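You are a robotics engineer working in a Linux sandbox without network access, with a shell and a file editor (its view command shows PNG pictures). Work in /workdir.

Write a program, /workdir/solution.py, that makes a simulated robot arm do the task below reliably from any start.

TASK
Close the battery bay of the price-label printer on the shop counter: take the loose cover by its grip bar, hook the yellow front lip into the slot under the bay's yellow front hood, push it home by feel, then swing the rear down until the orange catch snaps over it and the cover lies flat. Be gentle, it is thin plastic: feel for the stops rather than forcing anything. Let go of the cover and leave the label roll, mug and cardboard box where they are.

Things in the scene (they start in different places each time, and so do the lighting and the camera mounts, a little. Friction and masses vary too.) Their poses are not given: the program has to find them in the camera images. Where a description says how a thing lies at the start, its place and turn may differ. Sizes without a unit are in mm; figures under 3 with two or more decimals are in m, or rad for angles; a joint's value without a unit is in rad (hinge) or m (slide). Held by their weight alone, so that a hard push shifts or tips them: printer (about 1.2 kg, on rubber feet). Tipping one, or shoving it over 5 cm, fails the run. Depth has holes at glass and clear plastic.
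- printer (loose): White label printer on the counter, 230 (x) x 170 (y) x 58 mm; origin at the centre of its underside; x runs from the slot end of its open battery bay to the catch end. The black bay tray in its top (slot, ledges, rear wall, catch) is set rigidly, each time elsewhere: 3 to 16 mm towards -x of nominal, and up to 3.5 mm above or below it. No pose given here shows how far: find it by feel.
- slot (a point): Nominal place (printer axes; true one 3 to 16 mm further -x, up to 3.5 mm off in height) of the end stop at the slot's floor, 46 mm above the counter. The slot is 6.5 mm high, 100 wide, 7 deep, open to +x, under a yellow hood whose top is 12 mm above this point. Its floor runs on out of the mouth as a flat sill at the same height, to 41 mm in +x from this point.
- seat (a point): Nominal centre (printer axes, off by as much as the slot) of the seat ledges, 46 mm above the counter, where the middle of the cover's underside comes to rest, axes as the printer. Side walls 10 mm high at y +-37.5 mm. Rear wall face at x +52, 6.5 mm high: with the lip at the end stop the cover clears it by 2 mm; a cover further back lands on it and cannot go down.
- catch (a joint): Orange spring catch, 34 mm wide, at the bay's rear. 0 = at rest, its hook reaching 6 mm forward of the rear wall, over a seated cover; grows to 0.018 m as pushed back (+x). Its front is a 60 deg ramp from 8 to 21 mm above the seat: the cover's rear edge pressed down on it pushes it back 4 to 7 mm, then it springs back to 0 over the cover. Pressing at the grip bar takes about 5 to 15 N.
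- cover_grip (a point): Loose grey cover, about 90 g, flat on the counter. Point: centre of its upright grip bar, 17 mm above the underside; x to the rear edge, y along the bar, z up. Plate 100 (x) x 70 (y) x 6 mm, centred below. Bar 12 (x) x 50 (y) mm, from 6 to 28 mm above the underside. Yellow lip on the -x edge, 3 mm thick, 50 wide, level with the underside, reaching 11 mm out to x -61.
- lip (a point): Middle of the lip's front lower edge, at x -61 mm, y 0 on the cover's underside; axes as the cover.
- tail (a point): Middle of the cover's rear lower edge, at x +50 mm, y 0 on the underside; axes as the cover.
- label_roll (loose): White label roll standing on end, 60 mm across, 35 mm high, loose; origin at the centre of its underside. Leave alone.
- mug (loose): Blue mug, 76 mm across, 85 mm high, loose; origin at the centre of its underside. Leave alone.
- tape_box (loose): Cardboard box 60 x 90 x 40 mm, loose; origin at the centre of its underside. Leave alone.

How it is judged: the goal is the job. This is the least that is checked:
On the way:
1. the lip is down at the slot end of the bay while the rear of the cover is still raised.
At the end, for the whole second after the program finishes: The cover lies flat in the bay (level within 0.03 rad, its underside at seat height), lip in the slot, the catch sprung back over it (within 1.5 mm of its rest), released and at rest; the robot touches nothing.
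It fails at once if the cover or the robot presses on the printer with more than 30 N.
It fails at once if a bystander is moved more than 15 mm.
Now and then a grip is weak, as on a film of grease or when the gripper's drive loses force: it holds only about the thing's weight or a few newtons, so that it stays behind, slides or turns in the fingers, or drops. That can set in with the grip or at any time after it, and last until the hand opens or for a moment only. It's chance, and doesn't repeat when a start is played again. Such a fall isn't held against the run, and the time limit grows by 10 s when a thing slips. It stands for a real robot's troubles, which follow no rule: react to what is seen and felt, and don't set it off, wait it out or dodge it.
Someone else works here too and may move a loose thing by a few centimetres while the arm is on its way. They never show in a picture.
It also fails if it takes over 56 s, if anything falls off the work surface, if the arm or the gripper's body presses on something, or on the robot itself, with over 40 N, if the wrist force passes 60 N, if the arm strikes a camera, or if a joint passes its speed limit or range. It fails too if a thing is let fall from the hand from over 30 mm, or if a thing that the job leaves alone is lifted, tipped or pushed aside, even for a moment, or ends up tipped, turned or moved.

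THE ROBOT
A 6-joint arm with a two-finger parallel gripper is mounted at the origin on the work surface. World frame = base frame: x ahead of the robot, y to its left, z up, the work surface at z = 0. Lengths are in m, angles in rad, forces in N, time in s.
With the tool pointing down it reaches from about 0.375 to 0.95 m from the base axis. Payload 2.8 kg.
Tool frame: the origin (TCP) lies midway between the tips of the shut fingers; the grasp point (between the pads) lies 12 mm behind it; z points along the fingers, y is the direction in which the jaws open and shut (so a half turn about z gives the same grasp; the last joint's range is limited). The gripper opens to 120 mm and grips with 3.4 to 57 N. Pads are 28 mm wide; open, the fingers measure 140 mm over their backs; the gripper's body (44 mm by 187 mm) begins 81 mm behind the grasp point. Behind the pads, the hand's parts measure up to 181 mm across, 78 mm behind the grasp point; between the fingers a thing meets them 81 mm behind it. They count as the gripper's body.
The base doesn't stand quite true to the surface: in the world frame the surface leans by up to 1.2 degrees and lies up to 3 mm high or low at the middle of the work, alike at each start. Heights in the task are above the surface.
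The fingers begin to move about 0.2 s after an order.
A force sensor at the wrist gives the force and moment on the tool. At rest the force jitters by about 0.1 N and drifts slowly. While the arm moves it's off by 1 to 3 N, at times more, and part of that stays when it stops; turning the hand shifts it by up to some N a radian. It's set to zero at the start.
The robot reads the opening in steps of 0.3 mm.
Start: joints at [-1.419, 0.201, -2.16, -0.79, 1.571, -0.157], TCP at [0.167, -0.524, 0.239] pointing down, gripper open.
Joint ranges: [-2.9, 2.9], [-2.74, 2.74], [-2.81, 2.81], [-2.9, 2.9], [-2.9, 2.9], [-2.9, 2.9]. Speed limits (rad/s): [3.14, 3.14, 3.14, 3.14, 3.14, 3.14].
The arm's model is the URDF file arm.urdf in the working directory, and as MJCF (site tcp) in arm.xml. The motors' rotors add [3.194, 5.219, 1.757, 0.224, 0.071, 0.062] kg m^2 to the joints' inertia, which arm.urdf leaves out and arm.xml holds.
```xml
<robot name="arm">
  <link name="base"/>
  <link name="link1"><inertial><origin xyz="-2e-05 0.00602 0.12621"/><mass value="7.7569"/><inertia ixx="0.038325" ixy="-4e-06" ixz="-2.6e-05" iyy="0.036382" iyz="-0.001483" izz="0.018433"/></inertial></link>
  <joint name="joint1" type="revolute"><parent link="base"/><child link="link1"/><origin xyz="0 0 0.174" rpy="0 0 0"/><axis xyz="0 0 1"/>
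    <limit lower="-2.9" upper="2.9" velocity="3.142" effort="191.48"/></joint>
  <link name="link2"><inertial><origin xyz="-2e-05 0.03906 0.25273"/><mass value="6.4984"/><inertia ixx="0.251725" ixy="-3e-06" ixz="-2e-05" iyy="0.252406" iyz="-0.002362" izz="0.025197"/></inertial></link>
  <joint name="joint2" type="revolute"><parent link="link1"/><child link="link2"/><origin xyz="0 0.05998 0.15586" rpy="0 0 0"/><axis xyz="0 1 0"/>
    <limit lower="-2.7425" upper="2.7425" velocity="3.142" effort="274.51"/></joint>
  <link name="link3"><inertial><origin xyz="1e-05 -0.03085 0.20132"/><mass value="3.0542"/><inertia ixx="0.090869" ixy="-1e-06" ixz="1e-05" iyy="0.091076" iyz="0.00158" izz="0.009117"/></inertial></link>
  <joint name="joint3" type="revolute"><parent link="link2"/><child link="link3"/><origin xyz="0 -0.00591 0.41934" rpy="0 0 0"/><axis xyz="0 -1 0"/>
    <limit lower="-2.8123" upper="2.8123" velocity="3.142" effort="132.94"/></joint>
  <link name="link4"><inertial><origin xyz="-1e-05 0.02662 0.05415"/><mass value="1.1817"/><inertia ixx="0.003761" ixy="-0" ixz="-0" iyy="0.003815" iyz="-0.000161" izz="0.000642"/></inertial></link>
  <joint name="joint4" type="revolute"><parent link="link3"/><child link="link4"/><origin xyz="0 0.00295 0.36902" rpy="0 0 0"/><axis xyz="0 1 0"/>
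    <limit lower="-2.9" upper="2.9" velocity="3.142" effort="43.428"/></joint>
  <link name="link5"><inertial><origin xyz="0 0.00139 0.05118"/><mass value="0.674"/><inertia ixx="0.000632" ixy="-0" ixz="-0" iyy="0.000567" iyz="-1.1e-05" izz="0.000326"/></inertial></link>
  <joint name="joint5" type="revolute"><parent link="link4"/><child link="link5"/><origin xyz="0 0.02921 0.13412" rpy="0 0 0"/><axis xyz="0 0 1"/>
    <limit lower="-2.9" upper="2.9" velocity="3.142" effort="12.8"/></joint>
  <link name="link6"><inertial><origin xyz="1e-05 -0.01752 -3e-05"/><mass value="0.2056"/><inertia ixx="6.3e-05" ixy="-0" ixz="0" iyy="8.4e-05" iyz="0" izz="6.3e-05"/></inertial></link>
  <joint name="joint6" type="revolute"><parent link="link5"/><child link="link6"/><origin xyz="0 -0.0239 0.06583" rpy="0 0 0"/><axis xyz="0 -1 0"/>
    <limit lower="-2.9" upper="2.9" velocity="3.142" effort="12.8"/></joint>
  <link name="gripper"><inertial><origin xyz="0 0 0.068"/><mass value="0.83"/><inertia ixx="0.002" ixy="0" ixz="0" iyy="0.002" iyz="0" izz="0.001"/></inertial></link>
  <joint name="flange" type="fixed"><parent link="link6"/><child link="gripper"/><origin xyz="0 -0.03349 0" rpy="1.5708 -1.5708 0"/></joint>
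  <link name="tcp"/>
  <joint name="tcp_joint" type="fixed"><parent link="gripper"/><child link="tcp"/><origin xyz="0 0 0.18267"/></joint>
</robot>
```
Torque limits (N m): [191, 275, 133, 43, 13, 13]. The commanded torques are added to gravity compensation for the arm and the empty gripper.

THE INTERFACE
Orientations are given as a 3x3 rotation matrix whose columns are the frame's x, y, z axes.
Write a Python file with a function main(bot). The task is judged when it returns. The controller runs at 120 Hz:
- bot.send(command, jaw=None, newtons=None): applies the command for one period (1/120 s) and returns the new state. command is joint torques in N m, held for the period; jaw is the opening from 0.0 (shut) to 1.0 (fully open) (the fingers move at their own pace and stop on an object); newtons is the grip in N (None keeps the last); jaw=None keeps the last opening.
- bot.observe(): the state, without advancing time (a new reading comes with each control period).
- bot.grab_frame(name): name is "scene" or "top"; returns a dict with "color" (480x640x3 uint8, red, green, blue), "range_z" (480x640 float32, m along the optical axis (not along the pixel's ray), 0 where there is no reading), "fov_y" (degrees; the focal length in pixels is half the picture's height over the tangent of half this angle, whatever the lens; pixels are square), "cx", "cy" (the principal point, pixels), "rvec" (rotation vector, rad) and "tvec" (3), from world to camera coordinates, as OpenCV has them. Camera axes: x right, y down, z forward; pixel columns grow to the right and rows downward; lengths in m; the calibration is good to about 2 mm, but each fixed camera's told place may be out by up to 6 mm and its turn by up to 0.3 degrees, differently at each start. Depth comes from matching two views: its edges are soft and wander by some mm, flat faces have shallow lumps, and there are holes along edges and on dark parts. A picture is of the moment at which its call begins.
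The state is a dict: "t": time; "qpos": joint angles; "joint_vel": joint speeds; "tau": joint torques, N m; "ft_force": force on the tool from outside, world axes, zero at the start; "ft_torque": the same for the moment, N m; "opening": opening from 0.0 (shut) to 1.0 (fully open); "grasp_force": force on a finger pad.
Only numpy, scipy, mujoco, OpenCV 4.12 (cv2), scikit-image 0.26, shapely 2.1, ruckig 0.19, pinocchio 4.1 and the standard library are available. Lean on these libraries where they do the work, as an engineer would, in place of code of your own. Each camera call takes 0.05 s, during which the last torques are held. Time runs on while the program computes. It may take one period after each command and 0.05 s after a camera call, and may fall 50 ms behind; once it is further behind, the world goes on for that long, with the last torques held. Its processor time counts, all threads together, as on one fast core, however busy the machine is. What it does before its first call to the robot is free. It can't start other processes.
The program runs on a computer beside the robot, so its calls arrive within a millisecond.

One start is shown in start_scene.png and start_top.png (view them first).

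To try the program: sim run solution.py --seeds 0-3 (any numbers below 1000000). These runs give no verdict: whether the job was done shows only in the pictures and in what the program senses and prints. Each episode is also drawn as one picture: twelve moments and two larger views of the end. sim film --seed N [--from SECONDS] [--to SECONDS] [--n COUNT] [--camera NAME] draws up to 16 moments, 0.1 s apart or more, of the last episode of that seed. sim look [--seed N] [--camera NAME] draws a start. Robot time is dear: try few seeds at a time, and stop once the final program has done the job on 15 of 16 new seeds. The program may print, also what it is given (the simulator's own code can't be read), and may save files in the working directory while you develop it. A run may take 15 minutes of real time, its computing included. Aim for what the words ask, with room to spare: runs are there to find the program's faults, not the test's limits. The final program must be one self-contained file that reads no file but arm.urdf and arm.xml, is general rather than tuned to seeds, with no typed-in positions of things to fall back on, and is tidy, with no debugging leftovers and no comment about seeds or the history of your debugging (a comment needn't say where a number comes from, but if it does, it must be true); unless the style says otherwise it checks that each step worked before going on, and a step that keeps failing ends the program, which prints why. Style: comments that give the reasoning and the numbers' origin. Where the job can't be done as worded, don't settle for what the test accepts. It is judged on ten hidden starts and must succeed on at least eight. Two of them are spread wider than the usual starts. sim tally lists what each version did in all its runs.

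View /workdir/start_scene.png

View /workdir/start_top.png

```bash
cd /workdir; ls -la; cat arm.xml; sim --help; nproc
```

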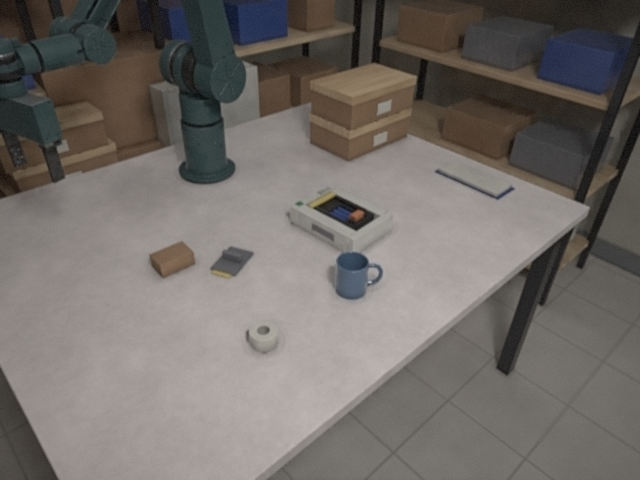

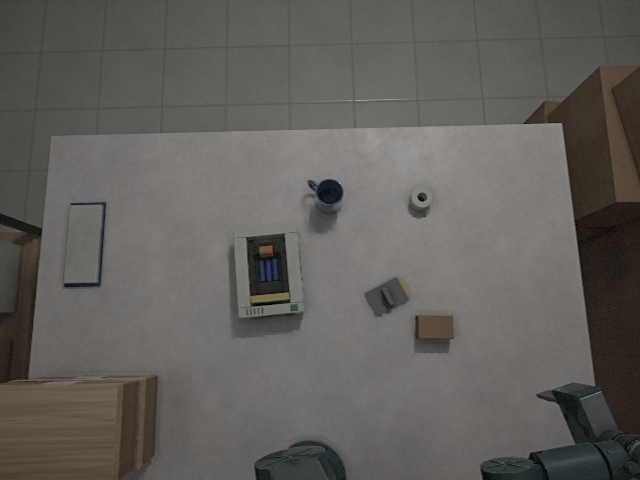

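```text
total 728
drwxr-xr-x  3 agent agent   4096 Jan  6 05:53 .
drwxr-xr-x 23 root  root    4096 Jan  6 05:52 ..
-rw-r--r--  1 agent agent   3051 Jan  1  1970 arm.urdf
-rw-r--r--  1 agent agent   2091 Jan  1  1970 arm.xml
drwxr-xr-x  2 agent agent   4096 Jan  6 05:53 pics
-rw-r--r--  1 agent agent 370120 Jan  1  1970 start_scene.png
-rw-r--r--  1 agent agent 351209 Jan  1  1970 start_top.png
<mujoco model="arm">
  <compiler angle="radian" eulerseq="XYZ"/>
  <worldbody>
    <body name="link1" pos="0 0 0.174" euler="0 0 0">
      <joint name="joint1" axis="0 0 1" range="-2.9 2.9" armature="3.19"/>
      <inertial pos="-2e-05 0.00602 0.12621" mass="7.7569" fullinertia="0.038325 0.036382 0.018433 -4e-06 -2.6e-05 -0.001483"/>
      <body name="link2" pos="0 0.05998 0.15586" euler="0 0 0">
        <joint name="joint2" axis="0 1 0" range="-2.7425 2.7425" armature="5.22"/>
        <inertial pos="-2e-05 0.03906 0.25273" mass="6.4984" fullinertia="0.251725 0.252406 0.025197 -3e-06 -2e-05 -0.002362"/>
        <body name="link3" pos="0 -0.00591 0.41934" euler="0 0 0">
          <joint name="joint3" axis="0 -1 0" range="-2.8123 2.8123" armature="1.76"/>
          <inertial pos="1e-05 -0.03085 0.20132" mass="3.0542" fullinertia="0.090869 0.091076 0.009117 -1e-06 1e-05 0.00158"/>
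          <body name="link4" pos="0 0.00295 0.36902" euler="0 0 0">
            <joint name="joint4" axis="0 1 0" range="-2.9 2.9" armature="0.224"/>
            <inertial pos="-1e-05 0.02662 0.05415" mass="1.1817" fullinertia="0.003761 0.003815 0.000642 -0 -0 -0.000161"/>
            <body name="link5" pos="0 0.02921 0.13412" euler="0 0 0">
              <joint name="joint5" axis="0 0 1" range="-2.9 2.9" armature="0.0714"/>
              <inertial pos="0 0.00139 0.05118" mass="0.674" fullinertia="0.000632 0.000567 0.000326 -0 -0 -1.1e-05"/>
              <body name="link6" pos="0 -0.0239 0.06583" euler="0 0 0">
                <joint name="joint6" axis="0 -1 0" range="-2.9 2.9" armature="0.0624"/>
                <inertial pos="1e-05 -0.01752 -3e-05" mass="0.2056" fullinertia="6.3e-05 8.4e-05 6.3e-05 -0 0 0"/>
                <body name="gripper" pos="0 -0.03349 0" euler="1.5708 -1.5708 0">
                  <inertial pos="0 0 0.068" mass="0.83" diaginertia="0.002 0.002 0.001"/>
                  <site name="tcp" pos="0 0 0.18267"/>
                </body>
              </body>
            </body>
          </body>
        </body>
      </body>
    </body>
  </worldbody>
</mujoco>usage: sim [-h] {run,look,film,tally} ...

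positional arguments:
  {run,look,film,tally}

options:
  -h, --help            show this help message and exit
4
```

```bash
cd /workdir; sim run --help; sim look --help; sim film --help; sim tally --help; for s in 1 2 3; do sim look --seed $s; done; ls pics; python -c "import matplotlib; print(matplotlib.__version__)"
```

```text
usage: sim run [-h] [--seeds SEEDS] [--film] program

positional arguments:
  program

options:
  -h, --help     show this help message and exit
  --seeds SEEDS
  --film
usage: sim look [-h] [--seed SEED] [--camera CAMERA]

options:
  -h, --help       show this help message and exit
  --seed SEED
  --camera CAMERA
usage: sim film [-h] [--seed SEED] [--from START] [--to STOP] [--n N]
                [--camera CAMERA]

options:
  -h, --help       show this help message and exit
  --seed SEED
  --from START
  --to STOP
  --n N
  --camera CAMERA
usage: sim tally [-h] [program]

positional arguments:
  program

options:
  -h, --help  show this help message and exit
picture: /workdir/pics/look_1.png
picture: /workdir/pics/look_2.png
picture: /workdir/pics/look_3.png
look_1.png
look_2.png
look_3.png
Traceback (most recent call last):
  File "<string>", line 1, in <module>
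    import matplotlib; print(matplotlib.__version__)
    ^^^^^^^^^^^^^^^^^
ModuleNotFoundError: No module named 'matplotlib'
```

View /workdir/pics/look_1.png

View /workdir/pics/look_2.png

View /workdir/pics/look_3.png

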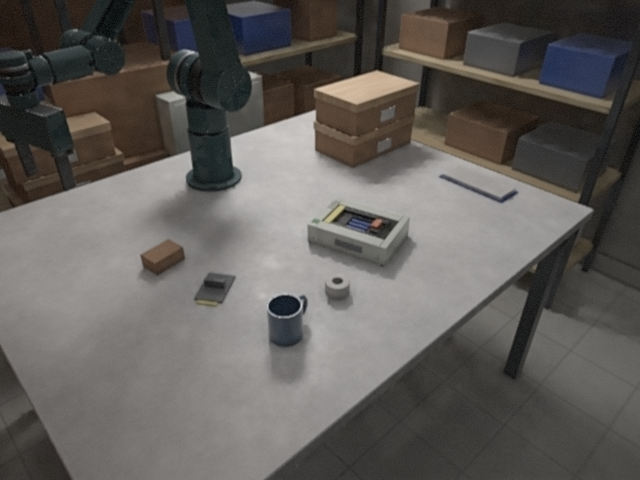

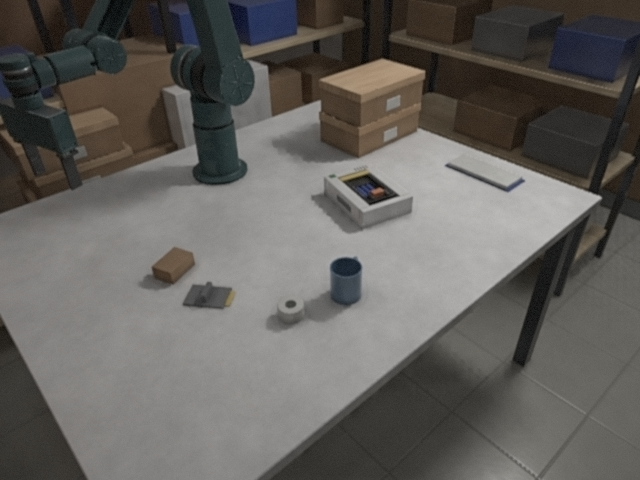

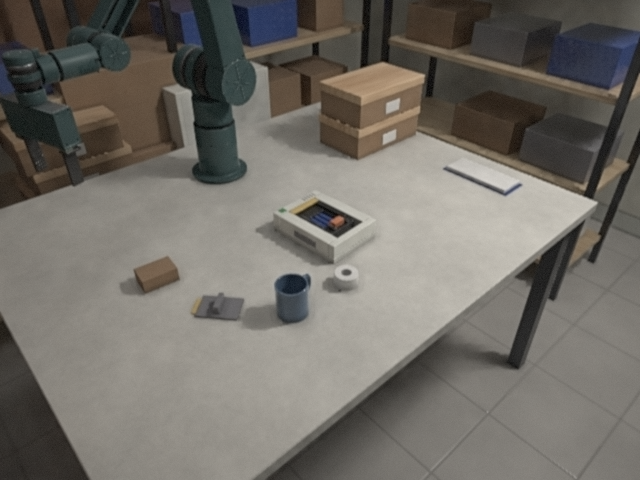

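```bash
cd /workdir; mkdir -p data; cat > cap.py <<'E'
import numpy as np, pickle, time
def main(bot):
    s=bot.observe(); print(s)
    fr={'top':[], 'scene':[]}
    for k in range(3):
        for n in fr: fr[n].append(bot.grab_frame(n))
    print({k:v for k,v in fr['top'][0].items() if k not in('color','range_z')})
    print({k:v for k,v in fr['scene'][0].items() if k not in('color','range_z')})
    print(bot.observe())
    pickle.dump(fr,open('data/cap_%d.pkl'%time.time_ns(),'wb'))
E
for s in 0 1 2 3 4 5 6 7; do sim run cap.py --seeds $s > data/o$s.txt; mv data/cap_*.pkl data/s$s.pkl; done; cat data/o0.txt data/o1.txt; ls data pics
```

```text
seed 0: ran (1.6 s)
  peaks (forces smoothed over 0.04 s; joint_speed as a share of its limit): {'wrist_N': 0.59, 'joint_speed': 0.01}
  printed:
    {'t': 0.0, 'qpos': array([-1.41930326,  0.20536459, -2.16653127, -0.78625094,  1.57085378,
           -0.15744147]), 'joint_vel': array([ 0.00188589, -0.00109015, -0.00380744, -0.00158034, -0.00313983,
           -0.00012324]), 'tau': array([-3.39394716e-01, -2.30062021e+01,  1.50586988e+01, -3.60447515e+00,
           -1.41491041e-02,  7.47115065e-03]), 'ft_force': array([0., 0., 0.]), 'ft_torque': array([-5.58619361e-05, -7.85995288e-04,  4.75456724e-04]), 'grasp_force': 0.0, 'opening': 1.0005163224516989}
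    {'fov_y': 56.99583691688895, 'cx': 314.83005562435756, 'cy': 249.63110050075994, 'rvec': array([ 2.10105629, -2.11885506,  0.20274973]), 'tvec': array([-0.04639256,  0.56865887,  1.08422443])}
    {'fov_y': 51.154999245190474, 'cx': 320.5337183705799, 'cy': 239.11585401776907, 'rvec': array([ 2.04107769,  0.92029672, -0.4437268 ]), 'tvec': array([-0.34682365, -0.21989902,  1.68804536])}
    {'t': 0.3, 'qpos': array([-1.41929361,  0.20548524, -2.16675137, -0.78613905,  1.57084568,
           -0.15739098]), 'joint_vel': array([-1.54408544e-03,  1.89098173e-03, -1.12814418e-03,  1.94719930e-04,
           -4.74559357e-06,  2.58007686e-04]), 'tau': array([-3.33763686e-01, -2.33286116e+01,  1.55373525e+01, -3.90434413e+00,
           -4.20725799e-02,  1.37126928e-02]), 'ft_force': array([-0.11552381,  0.0566687 , -0.25746122]), 'ft_torque': array([0.00797509, 0.00028813, 0.01038614]), 'grasp_force': 0.0, 'opening': 1.0005163224516989}
1 run
seed 1: ran (1.6 s)
  peaks (forces smoothed over 0.04 s; joint_speed as a share of its limit): {'wrist_N': 0.59, 'joint_speed': 0.01}
  printed:
    {'t': 0.0, 'qpos': array([-1.41928407,  0.20538219, -2.16655804, -0.78627004,  1.57085921,
           -0.1573907 ]), 'joint_vel': array([-0.00070764,  0.0007381 , -0.00325429, -0.00017553,  0.00407716,
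            0.0031492 ]), 'tau': array([-3.35338855e-01, -2.30307279e+01,  1.50679556e+01, -3.60169758e+00,
            6.51866229e-03,  1.74069015e-02]), 'ft_force': array([0., 0., 0.]), 'ft_torque': array([0.00911013, 0.00607307, 0.0034328 ]), 'grasp_force': 0.0, 'opening': 1.0005163224516989}
    {'fov_y': 56.99583691688895, 'cx': 314.83005562435756, 'cy': 249.63110050075994, 'rvec': array([ 2.05638001, -2.14922484,  0.20271308]), 'tvec': array([-0.01312193,  0.56351924,  1.10519388])}
    {'fov_y': 51.154999245190474, 'cx': 320.5337183705799, 'cy': 239.11585401776907, 'rvec': array([ 2.01865476,  0.89539071, -0.44241369]), 'tvec': array([-0.35628656, -0.21025413,  1.68278731])}
    {'t': 0.3, 'qpos': array([-1.41930342,  0.20550165, -2.16674633, -0.78611151,  1.57083961,
           -0.15742161]), 'joint_vel': array([-0.0010869 , -0.00021599,  0.0003916 ,  0.00154149, -0.00218312,
           -0.00323986]), 'tau': array([-3.17684781e-01, -2.33269273e+01,  1.55017028e+01, -3.87766384e+00,
           -4.64220454e-02, -6.80114201e-03]), 'ft_force': array([-0.09469965,  0.1424677 , -0.22520469]), 'ft_torque': array([ 0.0146142 , -0.01213194, -0.00360113]), 'grasp_force': 0.0, 'opening': 1.0005163224516989}
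1 run
data:
o0.txt
o1.txt
o2.txt
o3.txt
o4.txt
o5.txt
o6.txt
o7.txt
s0.pkl
s1.pkl
s2.pkl
s3.pkl
s4.pkl
s5.pkl
s6.pkl
s7.pkl

pics:
look_1.png
look_2.png
look_3.png
```

```bash
cd /workdir; cat > v1.py <<'E'
import numpy as np, cv2, pickle
def cloud(f):
    R=cv2.Rodrigues(np.array(f['rvec']))[0]; t=np.array(f['tvec'])
    fl=240/np.tan(np.radians(f['fov_y'])/2)
    u,v=np.meshgrid(np.arange(640),np.arange(480))
    z=f['range_z']
    P=np.stack([(u-f['cx'])/fl*z,(v-f['cy'])/fl*z,z],-1)
    return (P-t)@R, z>0, -R.T@t
def proj(f,p):
    R=cv2.Rodrigues(np.array(f['rvec']))[0]; c=R@p+f['tvec']; fl=240/np.tan(np.radians(f['fov_y'])/2)
    return c[:2]/c[2]*fl+[f['cx'],f['cy']]
if __name__=='__main__':
  for s in range(8):
    fr=pickle.load(open(f'data/s{s}.pkl','rb'))
    for n in fr:
        f=fr[n][0]
        P,ok,C=cloud(f)
        m=ok&(P[...,0]>.25)&(P[...,0]<.9)&(abs(P[...,1])<.45)&(abs(P[...,2])<.03)
        Q=P[m]
        for it in range(4):
            A=np.c_[Q[:,0]-.55,Q[:,1],np.ones(len(Q))]; c=np.linalg.lstsq(A,Q[:,2],rcond=None)[0]
            r=Q[:,2]-A@c; Q=Q[abs(r)<2.5*r.std()]
        d=fr[n][1]['range_z']-f['range_z']
        print(s,n,C.round(3),c.round(4),r.std().round(4), d[m&(fr[n][1]['range_z']>0)].std())
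        if s<2:
            h=P[...,2]-(c[0]*(P[...,0]-.55)+c[1]*P[...,1]+c[2])
            im=cv2.applyColorMap(np.clip((h+.01)/.08*255,0,255).astype(np.uint8),cv2.COLORMAP_TURBO); im[~ok]=0
            sl=np.s_[190:350,200:460] if n=='top' else np.s_[170:330,170:430]
            col=np.mean([g['color'] for g in fr[n]],0).astype(np.uint8)
            o=np.vstack([col[...,::-1][sl],im[sl]])
            cv2.imwrite(f'pics/z_{n}{s}.png',cv2.resize(o,None,fx=4,fy=4,interpolation=cv2.INTER_NEAREST))
E
python v1.py
```

View /workdir/pics/z_top0.png

View /workdir/pics/z_scene0.png

```text
0 top [ 0.339 -0.063  1.176] [ 0.0081  0.0151 -0.0028] 0.0026 0.0036183386
0 scene [ 1.331 -0.751  0.826] [0.0045 0.0159 0.0107] 0.0024 0.0046503185
1 top [ 0.32  -0.053  1.197] [ 0.0055  0.0166 -0.0039] 0.0027 0.0038050998
1 scene [ 1.335 -0.774  0.789] [0.0085 0.0156 0.0013] 0.0026 0.0047358973
2 top [ 0.331 -0.036  1.205] [0.0105 0.0134 0.0084] 0.0027 0.0037012496
2 scene [ 1.35  -0.743  0.811] [ 0.0082  0.017  -0.0021] 0.0025 0.004680813
3 top [ 0.345 -0.052  1.203] [0.0082 0.0093 0.0046] 0.0027 0.0037001905
3 scene [ 1.35  -0.76   0.813] [ 0.0098  0.0106 -0.0036] 0.0026 0.004803746
4 top [ 0.323 -0.065  1.198] [ 0.0075  0.0152 -0.0037] 0.0027 0.0037679512
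4 scene [ 1.346 -0.735  0.813] [0.0048 0.0122 0.0055] 0.0025 0.0047122114
5 top [ 0.332 -0.041  1.187] [ 0.0077  0.0135 -0.0034] 0.0026 0.003722168
5 scene [ 1.338 -0.764  0.813] [0.005  0.0095 0.0023] 0.0024 0.0049069296
6 top [ 0.359 -0.067  1.19 ] [0.0089 0.0111 0.0033] 0.0026 0.0036406165
6 scene [ 1.333 -0.759  0.819] [0.0106 0.0151 0.0001] 0.0026 0.0046724835
7 top [ 0.319 -0.061  1.18 ] [0.0124 0.0127 0.0009] 0.0027 0.003696218
7 scene [ 1.324 -0.766  0.788] [0.0055 0.0136 0.0044] 0.0024 0.004619446
```

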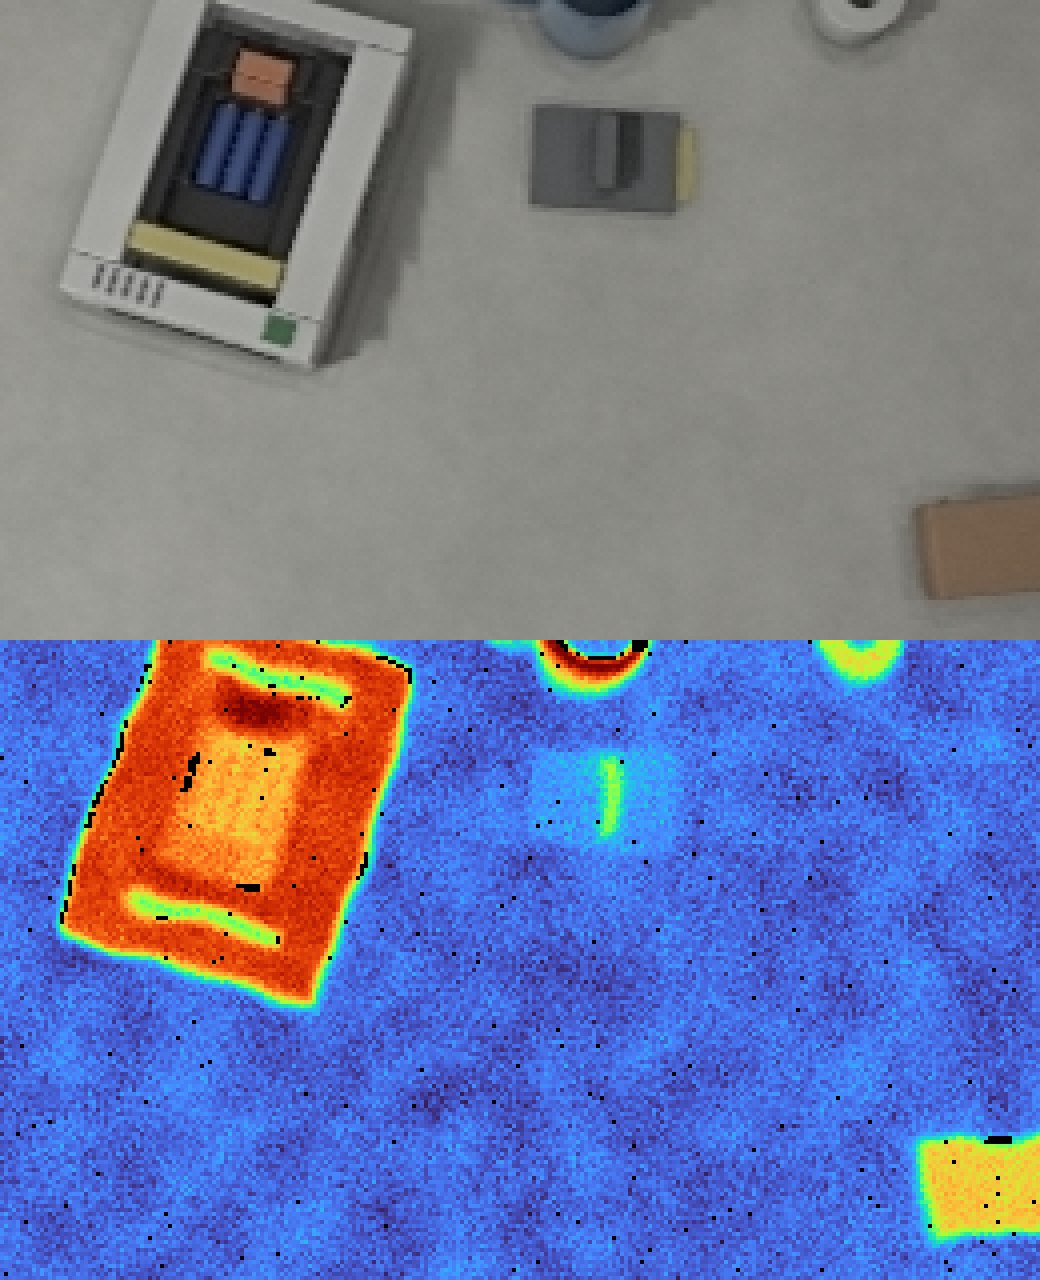

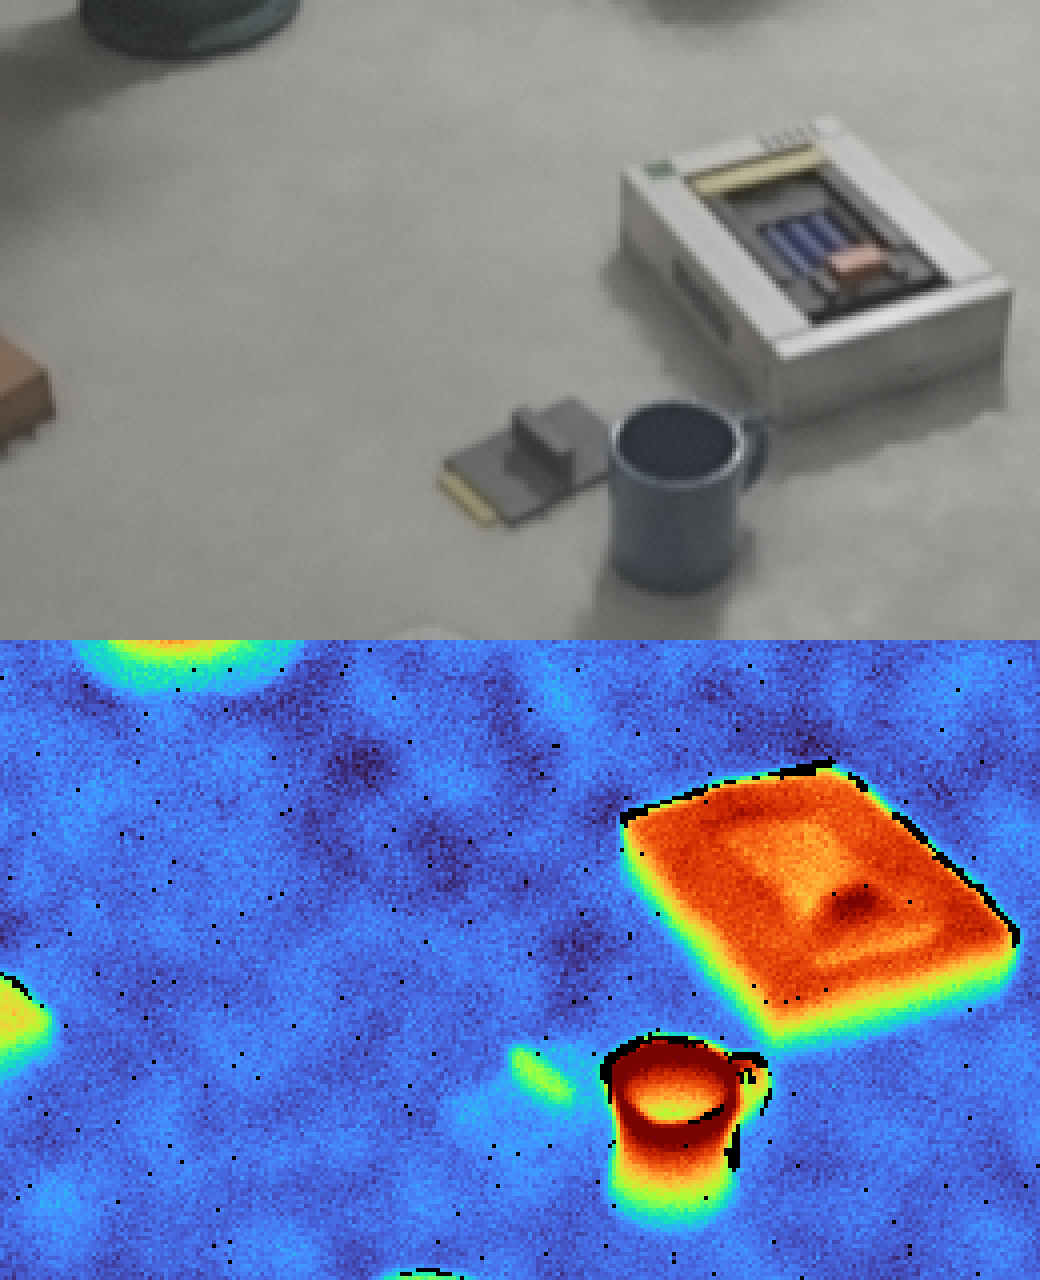

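```bash
cd /workdir; cat > v2.py <<'E'
from v1 import *
rows={'top':[], 'scene':[]}
for s in range(8):
    fr=pickle.load(open(f'data/s{s}.pkl','rb'))
    f=fr['top'][0]; P,ok,C=cloud(f)
    col=np.mean([g['color'] for g in fr['top']],0)
    r,g,b=col.transpose(2,0,1)
    m=ok&(P[...,0]>.3)&(P[...,0]<.9)&(abs(P[...,1])<.35)&(P[...,2]>.05)&(P[...,2]<.09)&(r>1.35*g)&(r>60)
    c=np.median(P[m],0)-[.05,0,0.01]
    for n in rows:
        col=np.mean([g['color'] for g in fr[n]],0).astype(np.float32)
        uv=proj(fr[n][0],c)
        im=cv2.getRectSubPix(col,(100,100 if n=='top' else 70),tuple(uv))
        im=cv2.resize(im,None,fx=5,fy=5,interpolation=cv2.INTER_LANCZOS4)
        rows[n].append(np.clip((np.clip(im,0,255)/np.percentile(im,98))**.6*255,0,255).astype(np.uint8)[...,::-1])
for n in rows:
    r=rows[n]; cv2.imwrite(f'pics/p_{n}.png',np.vstack([np.hstack(r[:4]),np.hstack(r[4:])]))
E
python v2.py
```

View /workdir/pics/p_top.png

View /workdir/pics/p_scene.png

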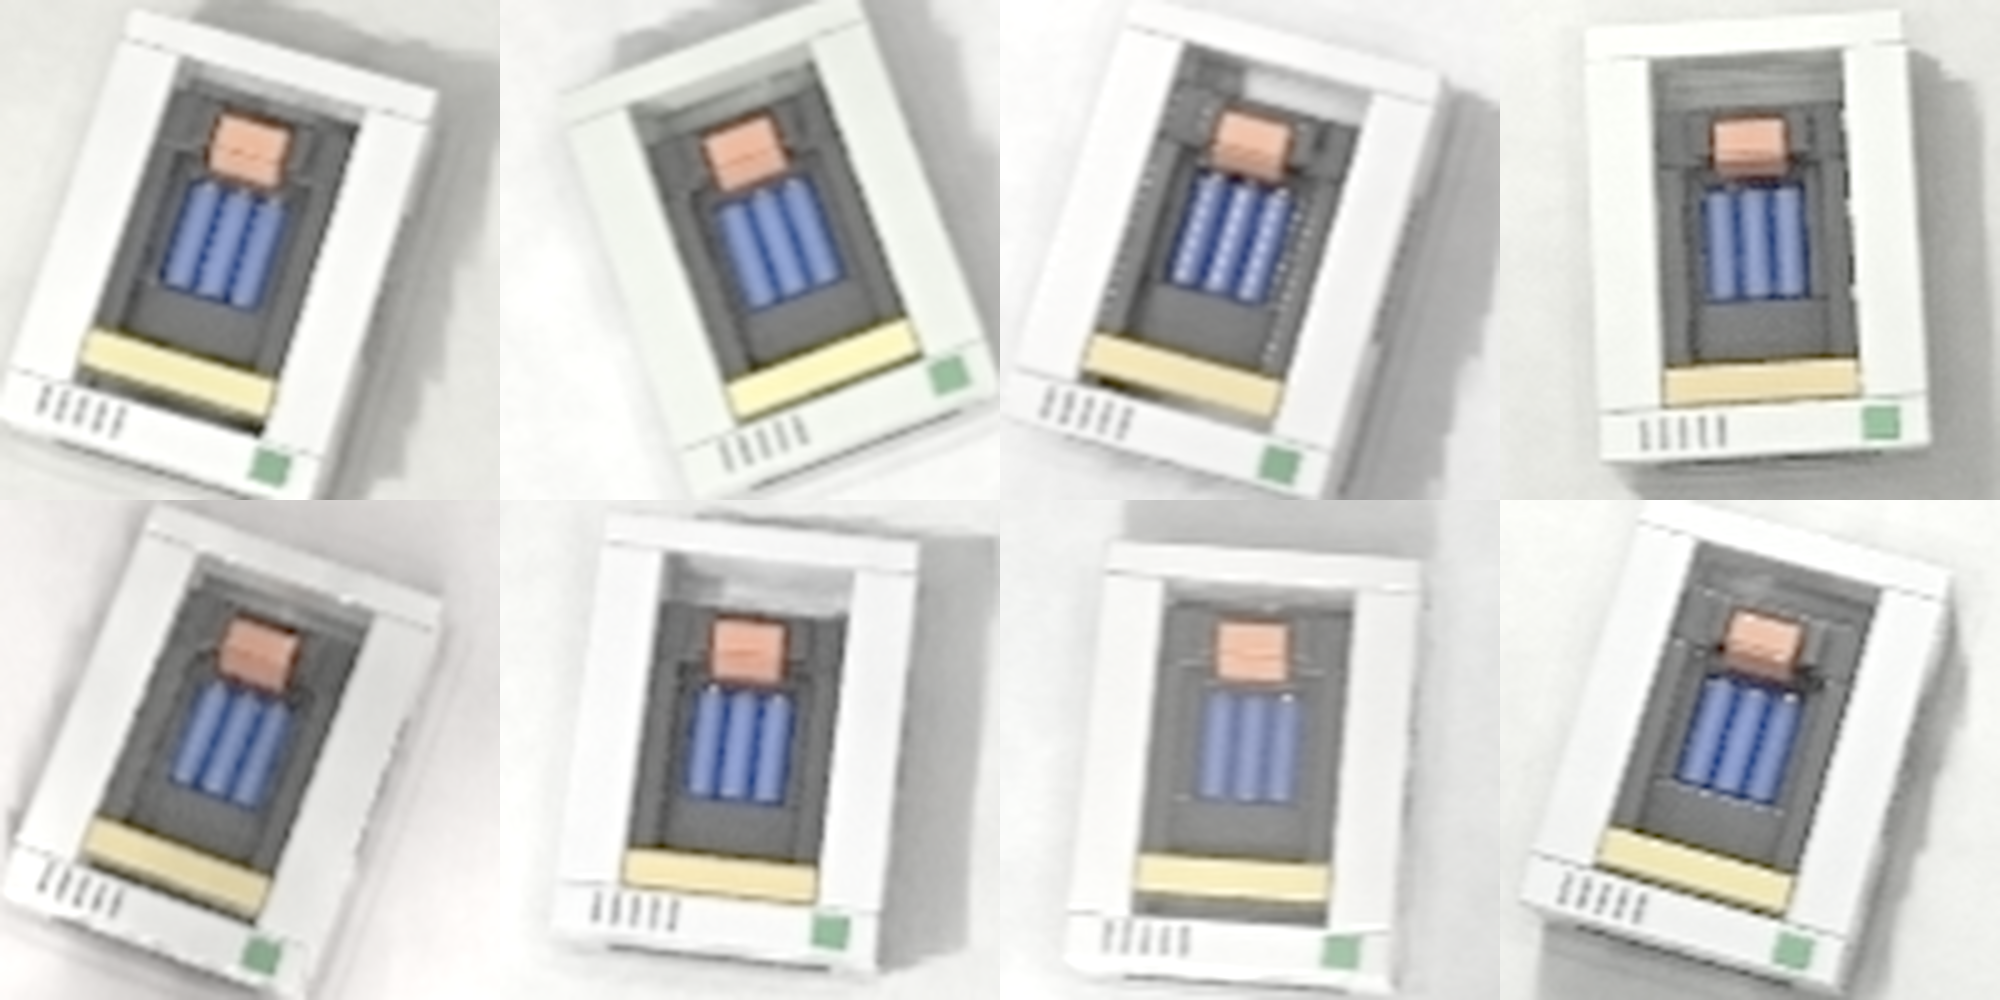

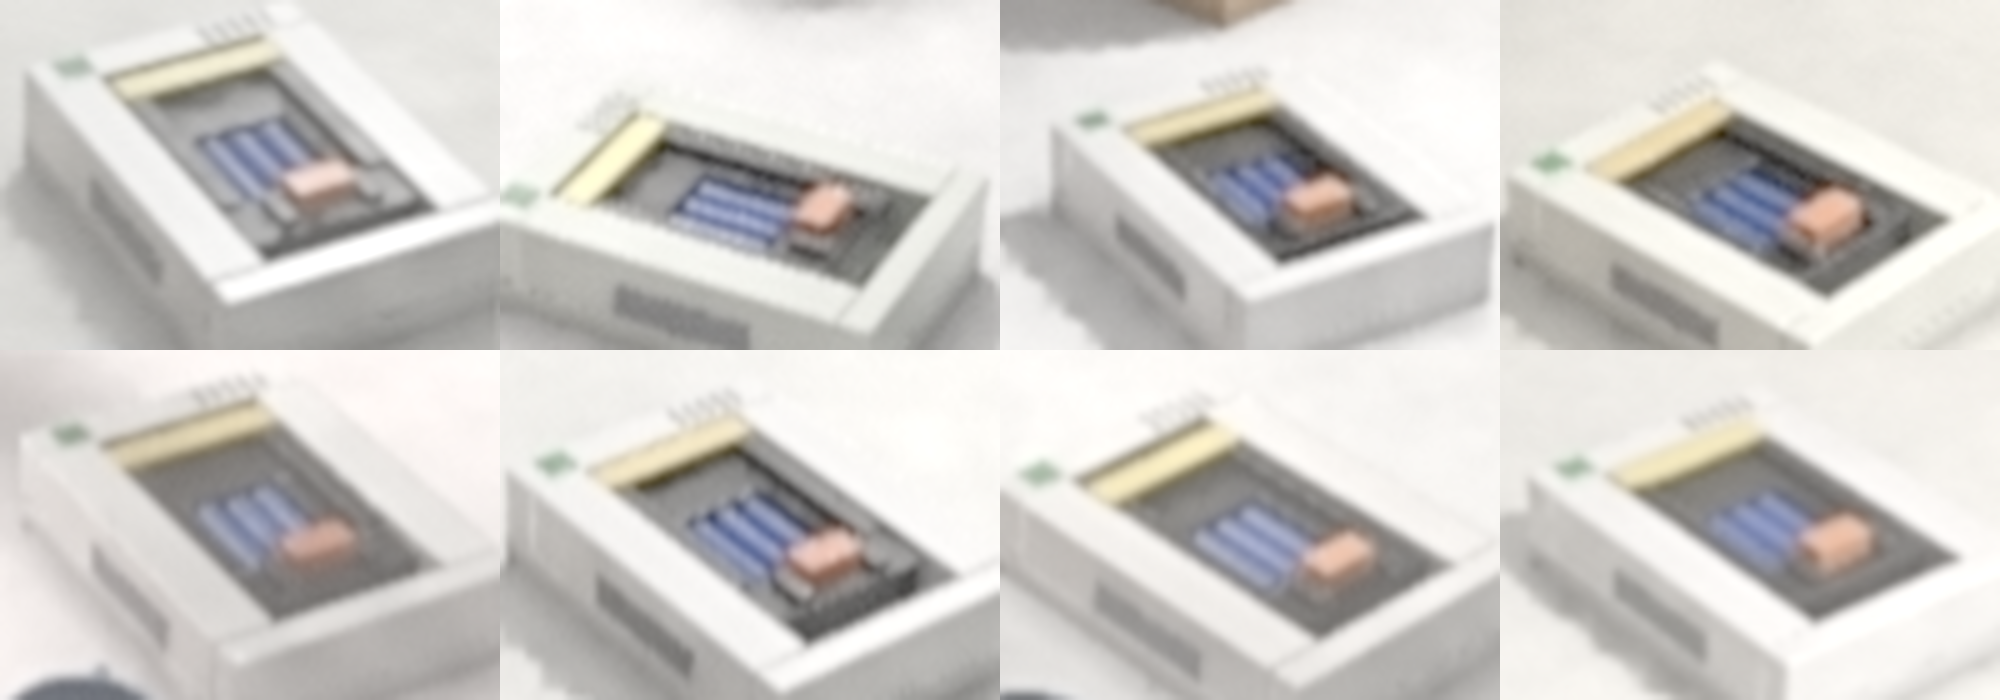

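```bash
cd /workdir; cat > dyn.py <<'E'
import numpy as np, mujoco, pickle
from scipy.spatial.transform import Rotation as Ro
m=mujoco.MjModel.from_xml_path('arm.xml'); m.opt.gravity[:]=0; d=mujoco.MjData(m)
DT=1/120
def fk(q):
    d.qpos[:]=q; mujoco.mj_kinematics(m,d); mujoco.mj_comPos(m,d)
    J=np.zeros((6,6)); mujoco.mj_jacSite(m,d,J[:3],J[3:],0)
    return d.site_xpos[0].copy(), d.site_xmat[0].reshape(3,3).copy(), J
def ik(p,R,q):
    q=q.copy()
    for i in range(30):
        a,B,J=fk(q); e=np.r_[p-a,Ro.from_matrix(R@B.T).as_rotvec()]
        dq=np.linalg.solve(J,e); q+=dq/max(1,abs(dq).max()/.3)
        if abs(e).max()<1e-7: break
    return q
def main(bot):
    s=bot.observe(); q0=s['qpos'].copy(); p,R,_=fk(q0); print(p,R)
    log=[]; I=np.zeros(6); M=np.zeros((6,6))
    def go(q0,q1,T,hold,w):
        nonlocal s,I
        t0=s['t']
        while s['t']-t0<T+hold:
            u=min(1,(s['t']-t0)/T); D=q1-q0
            qd=q0+D*(10*u**3-15*u**4+6*u**5); vd=D*(30*u**2-60*u**3+30*u**4)/T; ad=D*(60*u-180*u**2+120*u**3)/T**2
            d.qpos[:]=s['qpos']; d.qvel[:]=vd; mujoco.mj_forward(m,d); mujoco.mj_fullM(m,M,d.qM) if hasattr(d,'qM') else mujoco.mj_fullM(m,d,M)
            e=qd-s['qpos']; I+=M@e*DT*w*w*4
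            tau=M@(ad+w*w*e+1.6*w*(vd-s['joint_vel']))+I+d.qfrc_bias
            log.append(np.r_[s['t'],qd,s['qpos'],vd,s['joint_vel'],tau,s['ft_force'],s['ft_torque'],s['tau'],M@ad+d.qfrc_bias])
            s=bot.send(tau)
    Rd=np.array([[0,1,0],[1,0,0],[0,0,-1.]])
    q1=ik(np.array([.55,-.2,.22]),Rd,q0); print(q1)
    go(q0,q1,1.6,.6,20)
    fr={n:[bot.grab_frame(n)] for n in('top','scene')}; s=bot.observe()
    q2=ik(np.array([.55,-.2,.20]),Rd,q1); go(q1,q2,1.5,.4,20)
    go(q2,q1,1.5,.4,30)
    q3=ik(np.array([.55,.05,.20]),Ro.from_rotvec([0,-.3,0]).as_matrix()@Rd,q1); print(q3)
    go(q1,q3,1.2,.6,30)
    q4=ik(np.array([.53,.05,.20]),Ro.from_rotvec([0,-.3,0]).as_matrix()@Rd,q1)
    go(q3,q4,1.5,.4,38)
    pickle.dump((np.array(log),fr),open('data/dyn.pkl','wb'))
E
sim run dyn.py --seeds 0
cat > plot.py <<'E'
import numpy as np, cv2
def plot(fn,t,panels,W=1500,H=220):
    ims=[]; cols=[(0,0,220),(0,160,0),(220,0,0),(0,170,200),(200,0,200),(0,0,0)]
    for name,Y in panels:
        Y=np.array(Y).reshape(len(t),-1); im=np.full((H,W,3),255,np.uint8); lo,hi=np.nanmin(Y),np.nanmax(Y); hi+=1e-9
        X=lambda x:60+(x-t[0])/(t[-1]-t[0])*(W-70); Z=lambda y:H-15-(y-lo)/(hi-lo)*(H-30)
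        for v in np.linspace(lo,hi,5): cv2.line(im,(60,int(Z(v))),(W,int(Z(v))),(225,)*3); cv2.putText(im,'%.3g'%v,(0,int(Z(v))),0,.4,(0,0,0))
        for v in np.arange(np.ceil(t[0]),t[-1]): cv2.line(im,(int(X(v)),0),(int(X(v)),H),(225,)*3); cv2.putText(im,'%d'%v,(int(X(v)),H-2),0,.4,(0,0,0))
        for k in range(Y.shape[1]): cv2.polylines(im,[np.c_[X(t),Z(Y[:,k])].astype(np.int32)],False,cols[k%6],1,cv2.LINE_AA)
        cv2.putText(im,name,(70,14),0,.5,(0,0,0)); ims.append(im)
    cv2.imwrite(fn,np.vstack(ims))
E
cat > a1.py <<'E'
from dyn import *; from plot import *
L,fr=pickle.load(open('data/dyn.pkl','rb')); t=L[:,0]; qd,q,vd,v,tau,ft,tm,ff=[L[:,1+6*i:7+6*i] for i in range(8)]
e=np.array([fk(a)[0]-fk(b)[0] for a,b in zip(q,qd)])*1e3
plot('pics/pl.png',t,[('cart err',e),('q err mrad',(q-qd)*1e3),('vd',vd),('tau-ff 1-3',(tau-ff)[:,:3]),('tau-ff 4-6',(tau-ff)[:,3:]),('F',ft[:,:3]),('T',ft[:,3:])])
cv2.imwrite('pics/hv.png',np.hstack([fr[n][0]['color'][...,::-1] for n in fr]))
E
python a1.py
```

View /workdir/pics/pl.png

View /workdir/pics/hv.png

```text
seed 0: stopped at 0.00 s: the program stopped with an error, or used up its computing time (0.0 s)
  peaks (forces smoothed over 0.04 s; joint_speed as a share of its limit): {'wrist_N': 0.0, 'joint_speed': 0.0}
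  printed:
    Traceback (most recent call last):
      File "/workdir/dyn.py", line 32, in main
        go(q0,q1,1.6,.6,20)
        ~~^^^^^^^^^^^^^^^^^
      File "/workdir/dyn.py", line 25, in go
        d.qpos[:]=s['qpos']; d.qvel[:]=vd; mujoco.mj_forward(m,d); mujoco.mj_fullM(m,M,d.qM) if hasattr(d,'qM') else mujoco.mj_fullM(m,d,M)
                                                                   ~~~~~~~~~~~~~~~^^^^^^^^^^
    TypeError: mj_fullM(): incompatible function arguments. The following argument types are supported:
        1. (m: mujoco._structs.MjModel, d: mujoco._structs.MjData, dst: typing.Annotated[numpy.typing.NDArray[numpy.float64], "[m, n]", "flags.writeable", "flags.c_contiguous"]) -> None
    
    Invoked with: <mujoco._structs.MjModel object at 0x7fd4ff8a4f70>, array([[0., 0., 0., 0., 0., 0.],
           [0., 0., 0., 0., 0., 0.],
           [0., 0., 0., 0., 0., 0.],
           [0., 0., 0., 0., 0., 0.],
           [0., 0., 0., 0., 0., 0.],
           [0., 0., 0., 0., 0., 0.]]), array([ 4.23260409e+00,  7.07370816e+00, -2.07252952e-01,  2.72127680e+00,
           -5.51008806e-01, -8.45132219e-02,  3.11922079e-01, -2.20305984e-01,
            2.05778773e-01,  1.01335713e-02,  8.71928342e-02, -1.53640340e-06,
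            3.53957245e-06, -4.14970007e-06,  6.03115640e-02,  6.34840002e-02,
            2.70322709e-07, -1.11421767e-08,  3.42448467e-07,  1.79719425e-07,
           -1.08049842e-03])
    [ 0.16655185 -0.5194993   0.23238461] [[ 0.30402387 -0.95266192 -0.00218049]
     [-0.95255168 -0.30402231  0.01468779]
     [-0.01465541 -0.00238841 -0.99988975]]
    [-0.49665211  0.30723689 -2.08235551 -0.8187993   1.57079808 -2.06745211]
1 run
Traceback (most recent call last):
  File "/workdir/a1.py", line 2, in <module>
    L,fr=pickle.load(open('data/dyn.pkl','rb')); t=L[:,0]; qd,q,vd,v,tau,ft,tm,ff=[L[:,1+6*i:7+6*i] for i in range(8)]
                     ~~~~^^^^^^^^^^^^^^^^^^^^^
FileNotFoundError: [Errno 2] No such file or directory: 'data/dyn.pkl'
```

```text
The path /workdir/pics/pl.png does not exist. Please provide a valid path.
```

```text
The path /workdir/pics/hv.png does not exist. Please provide a valid path.
```

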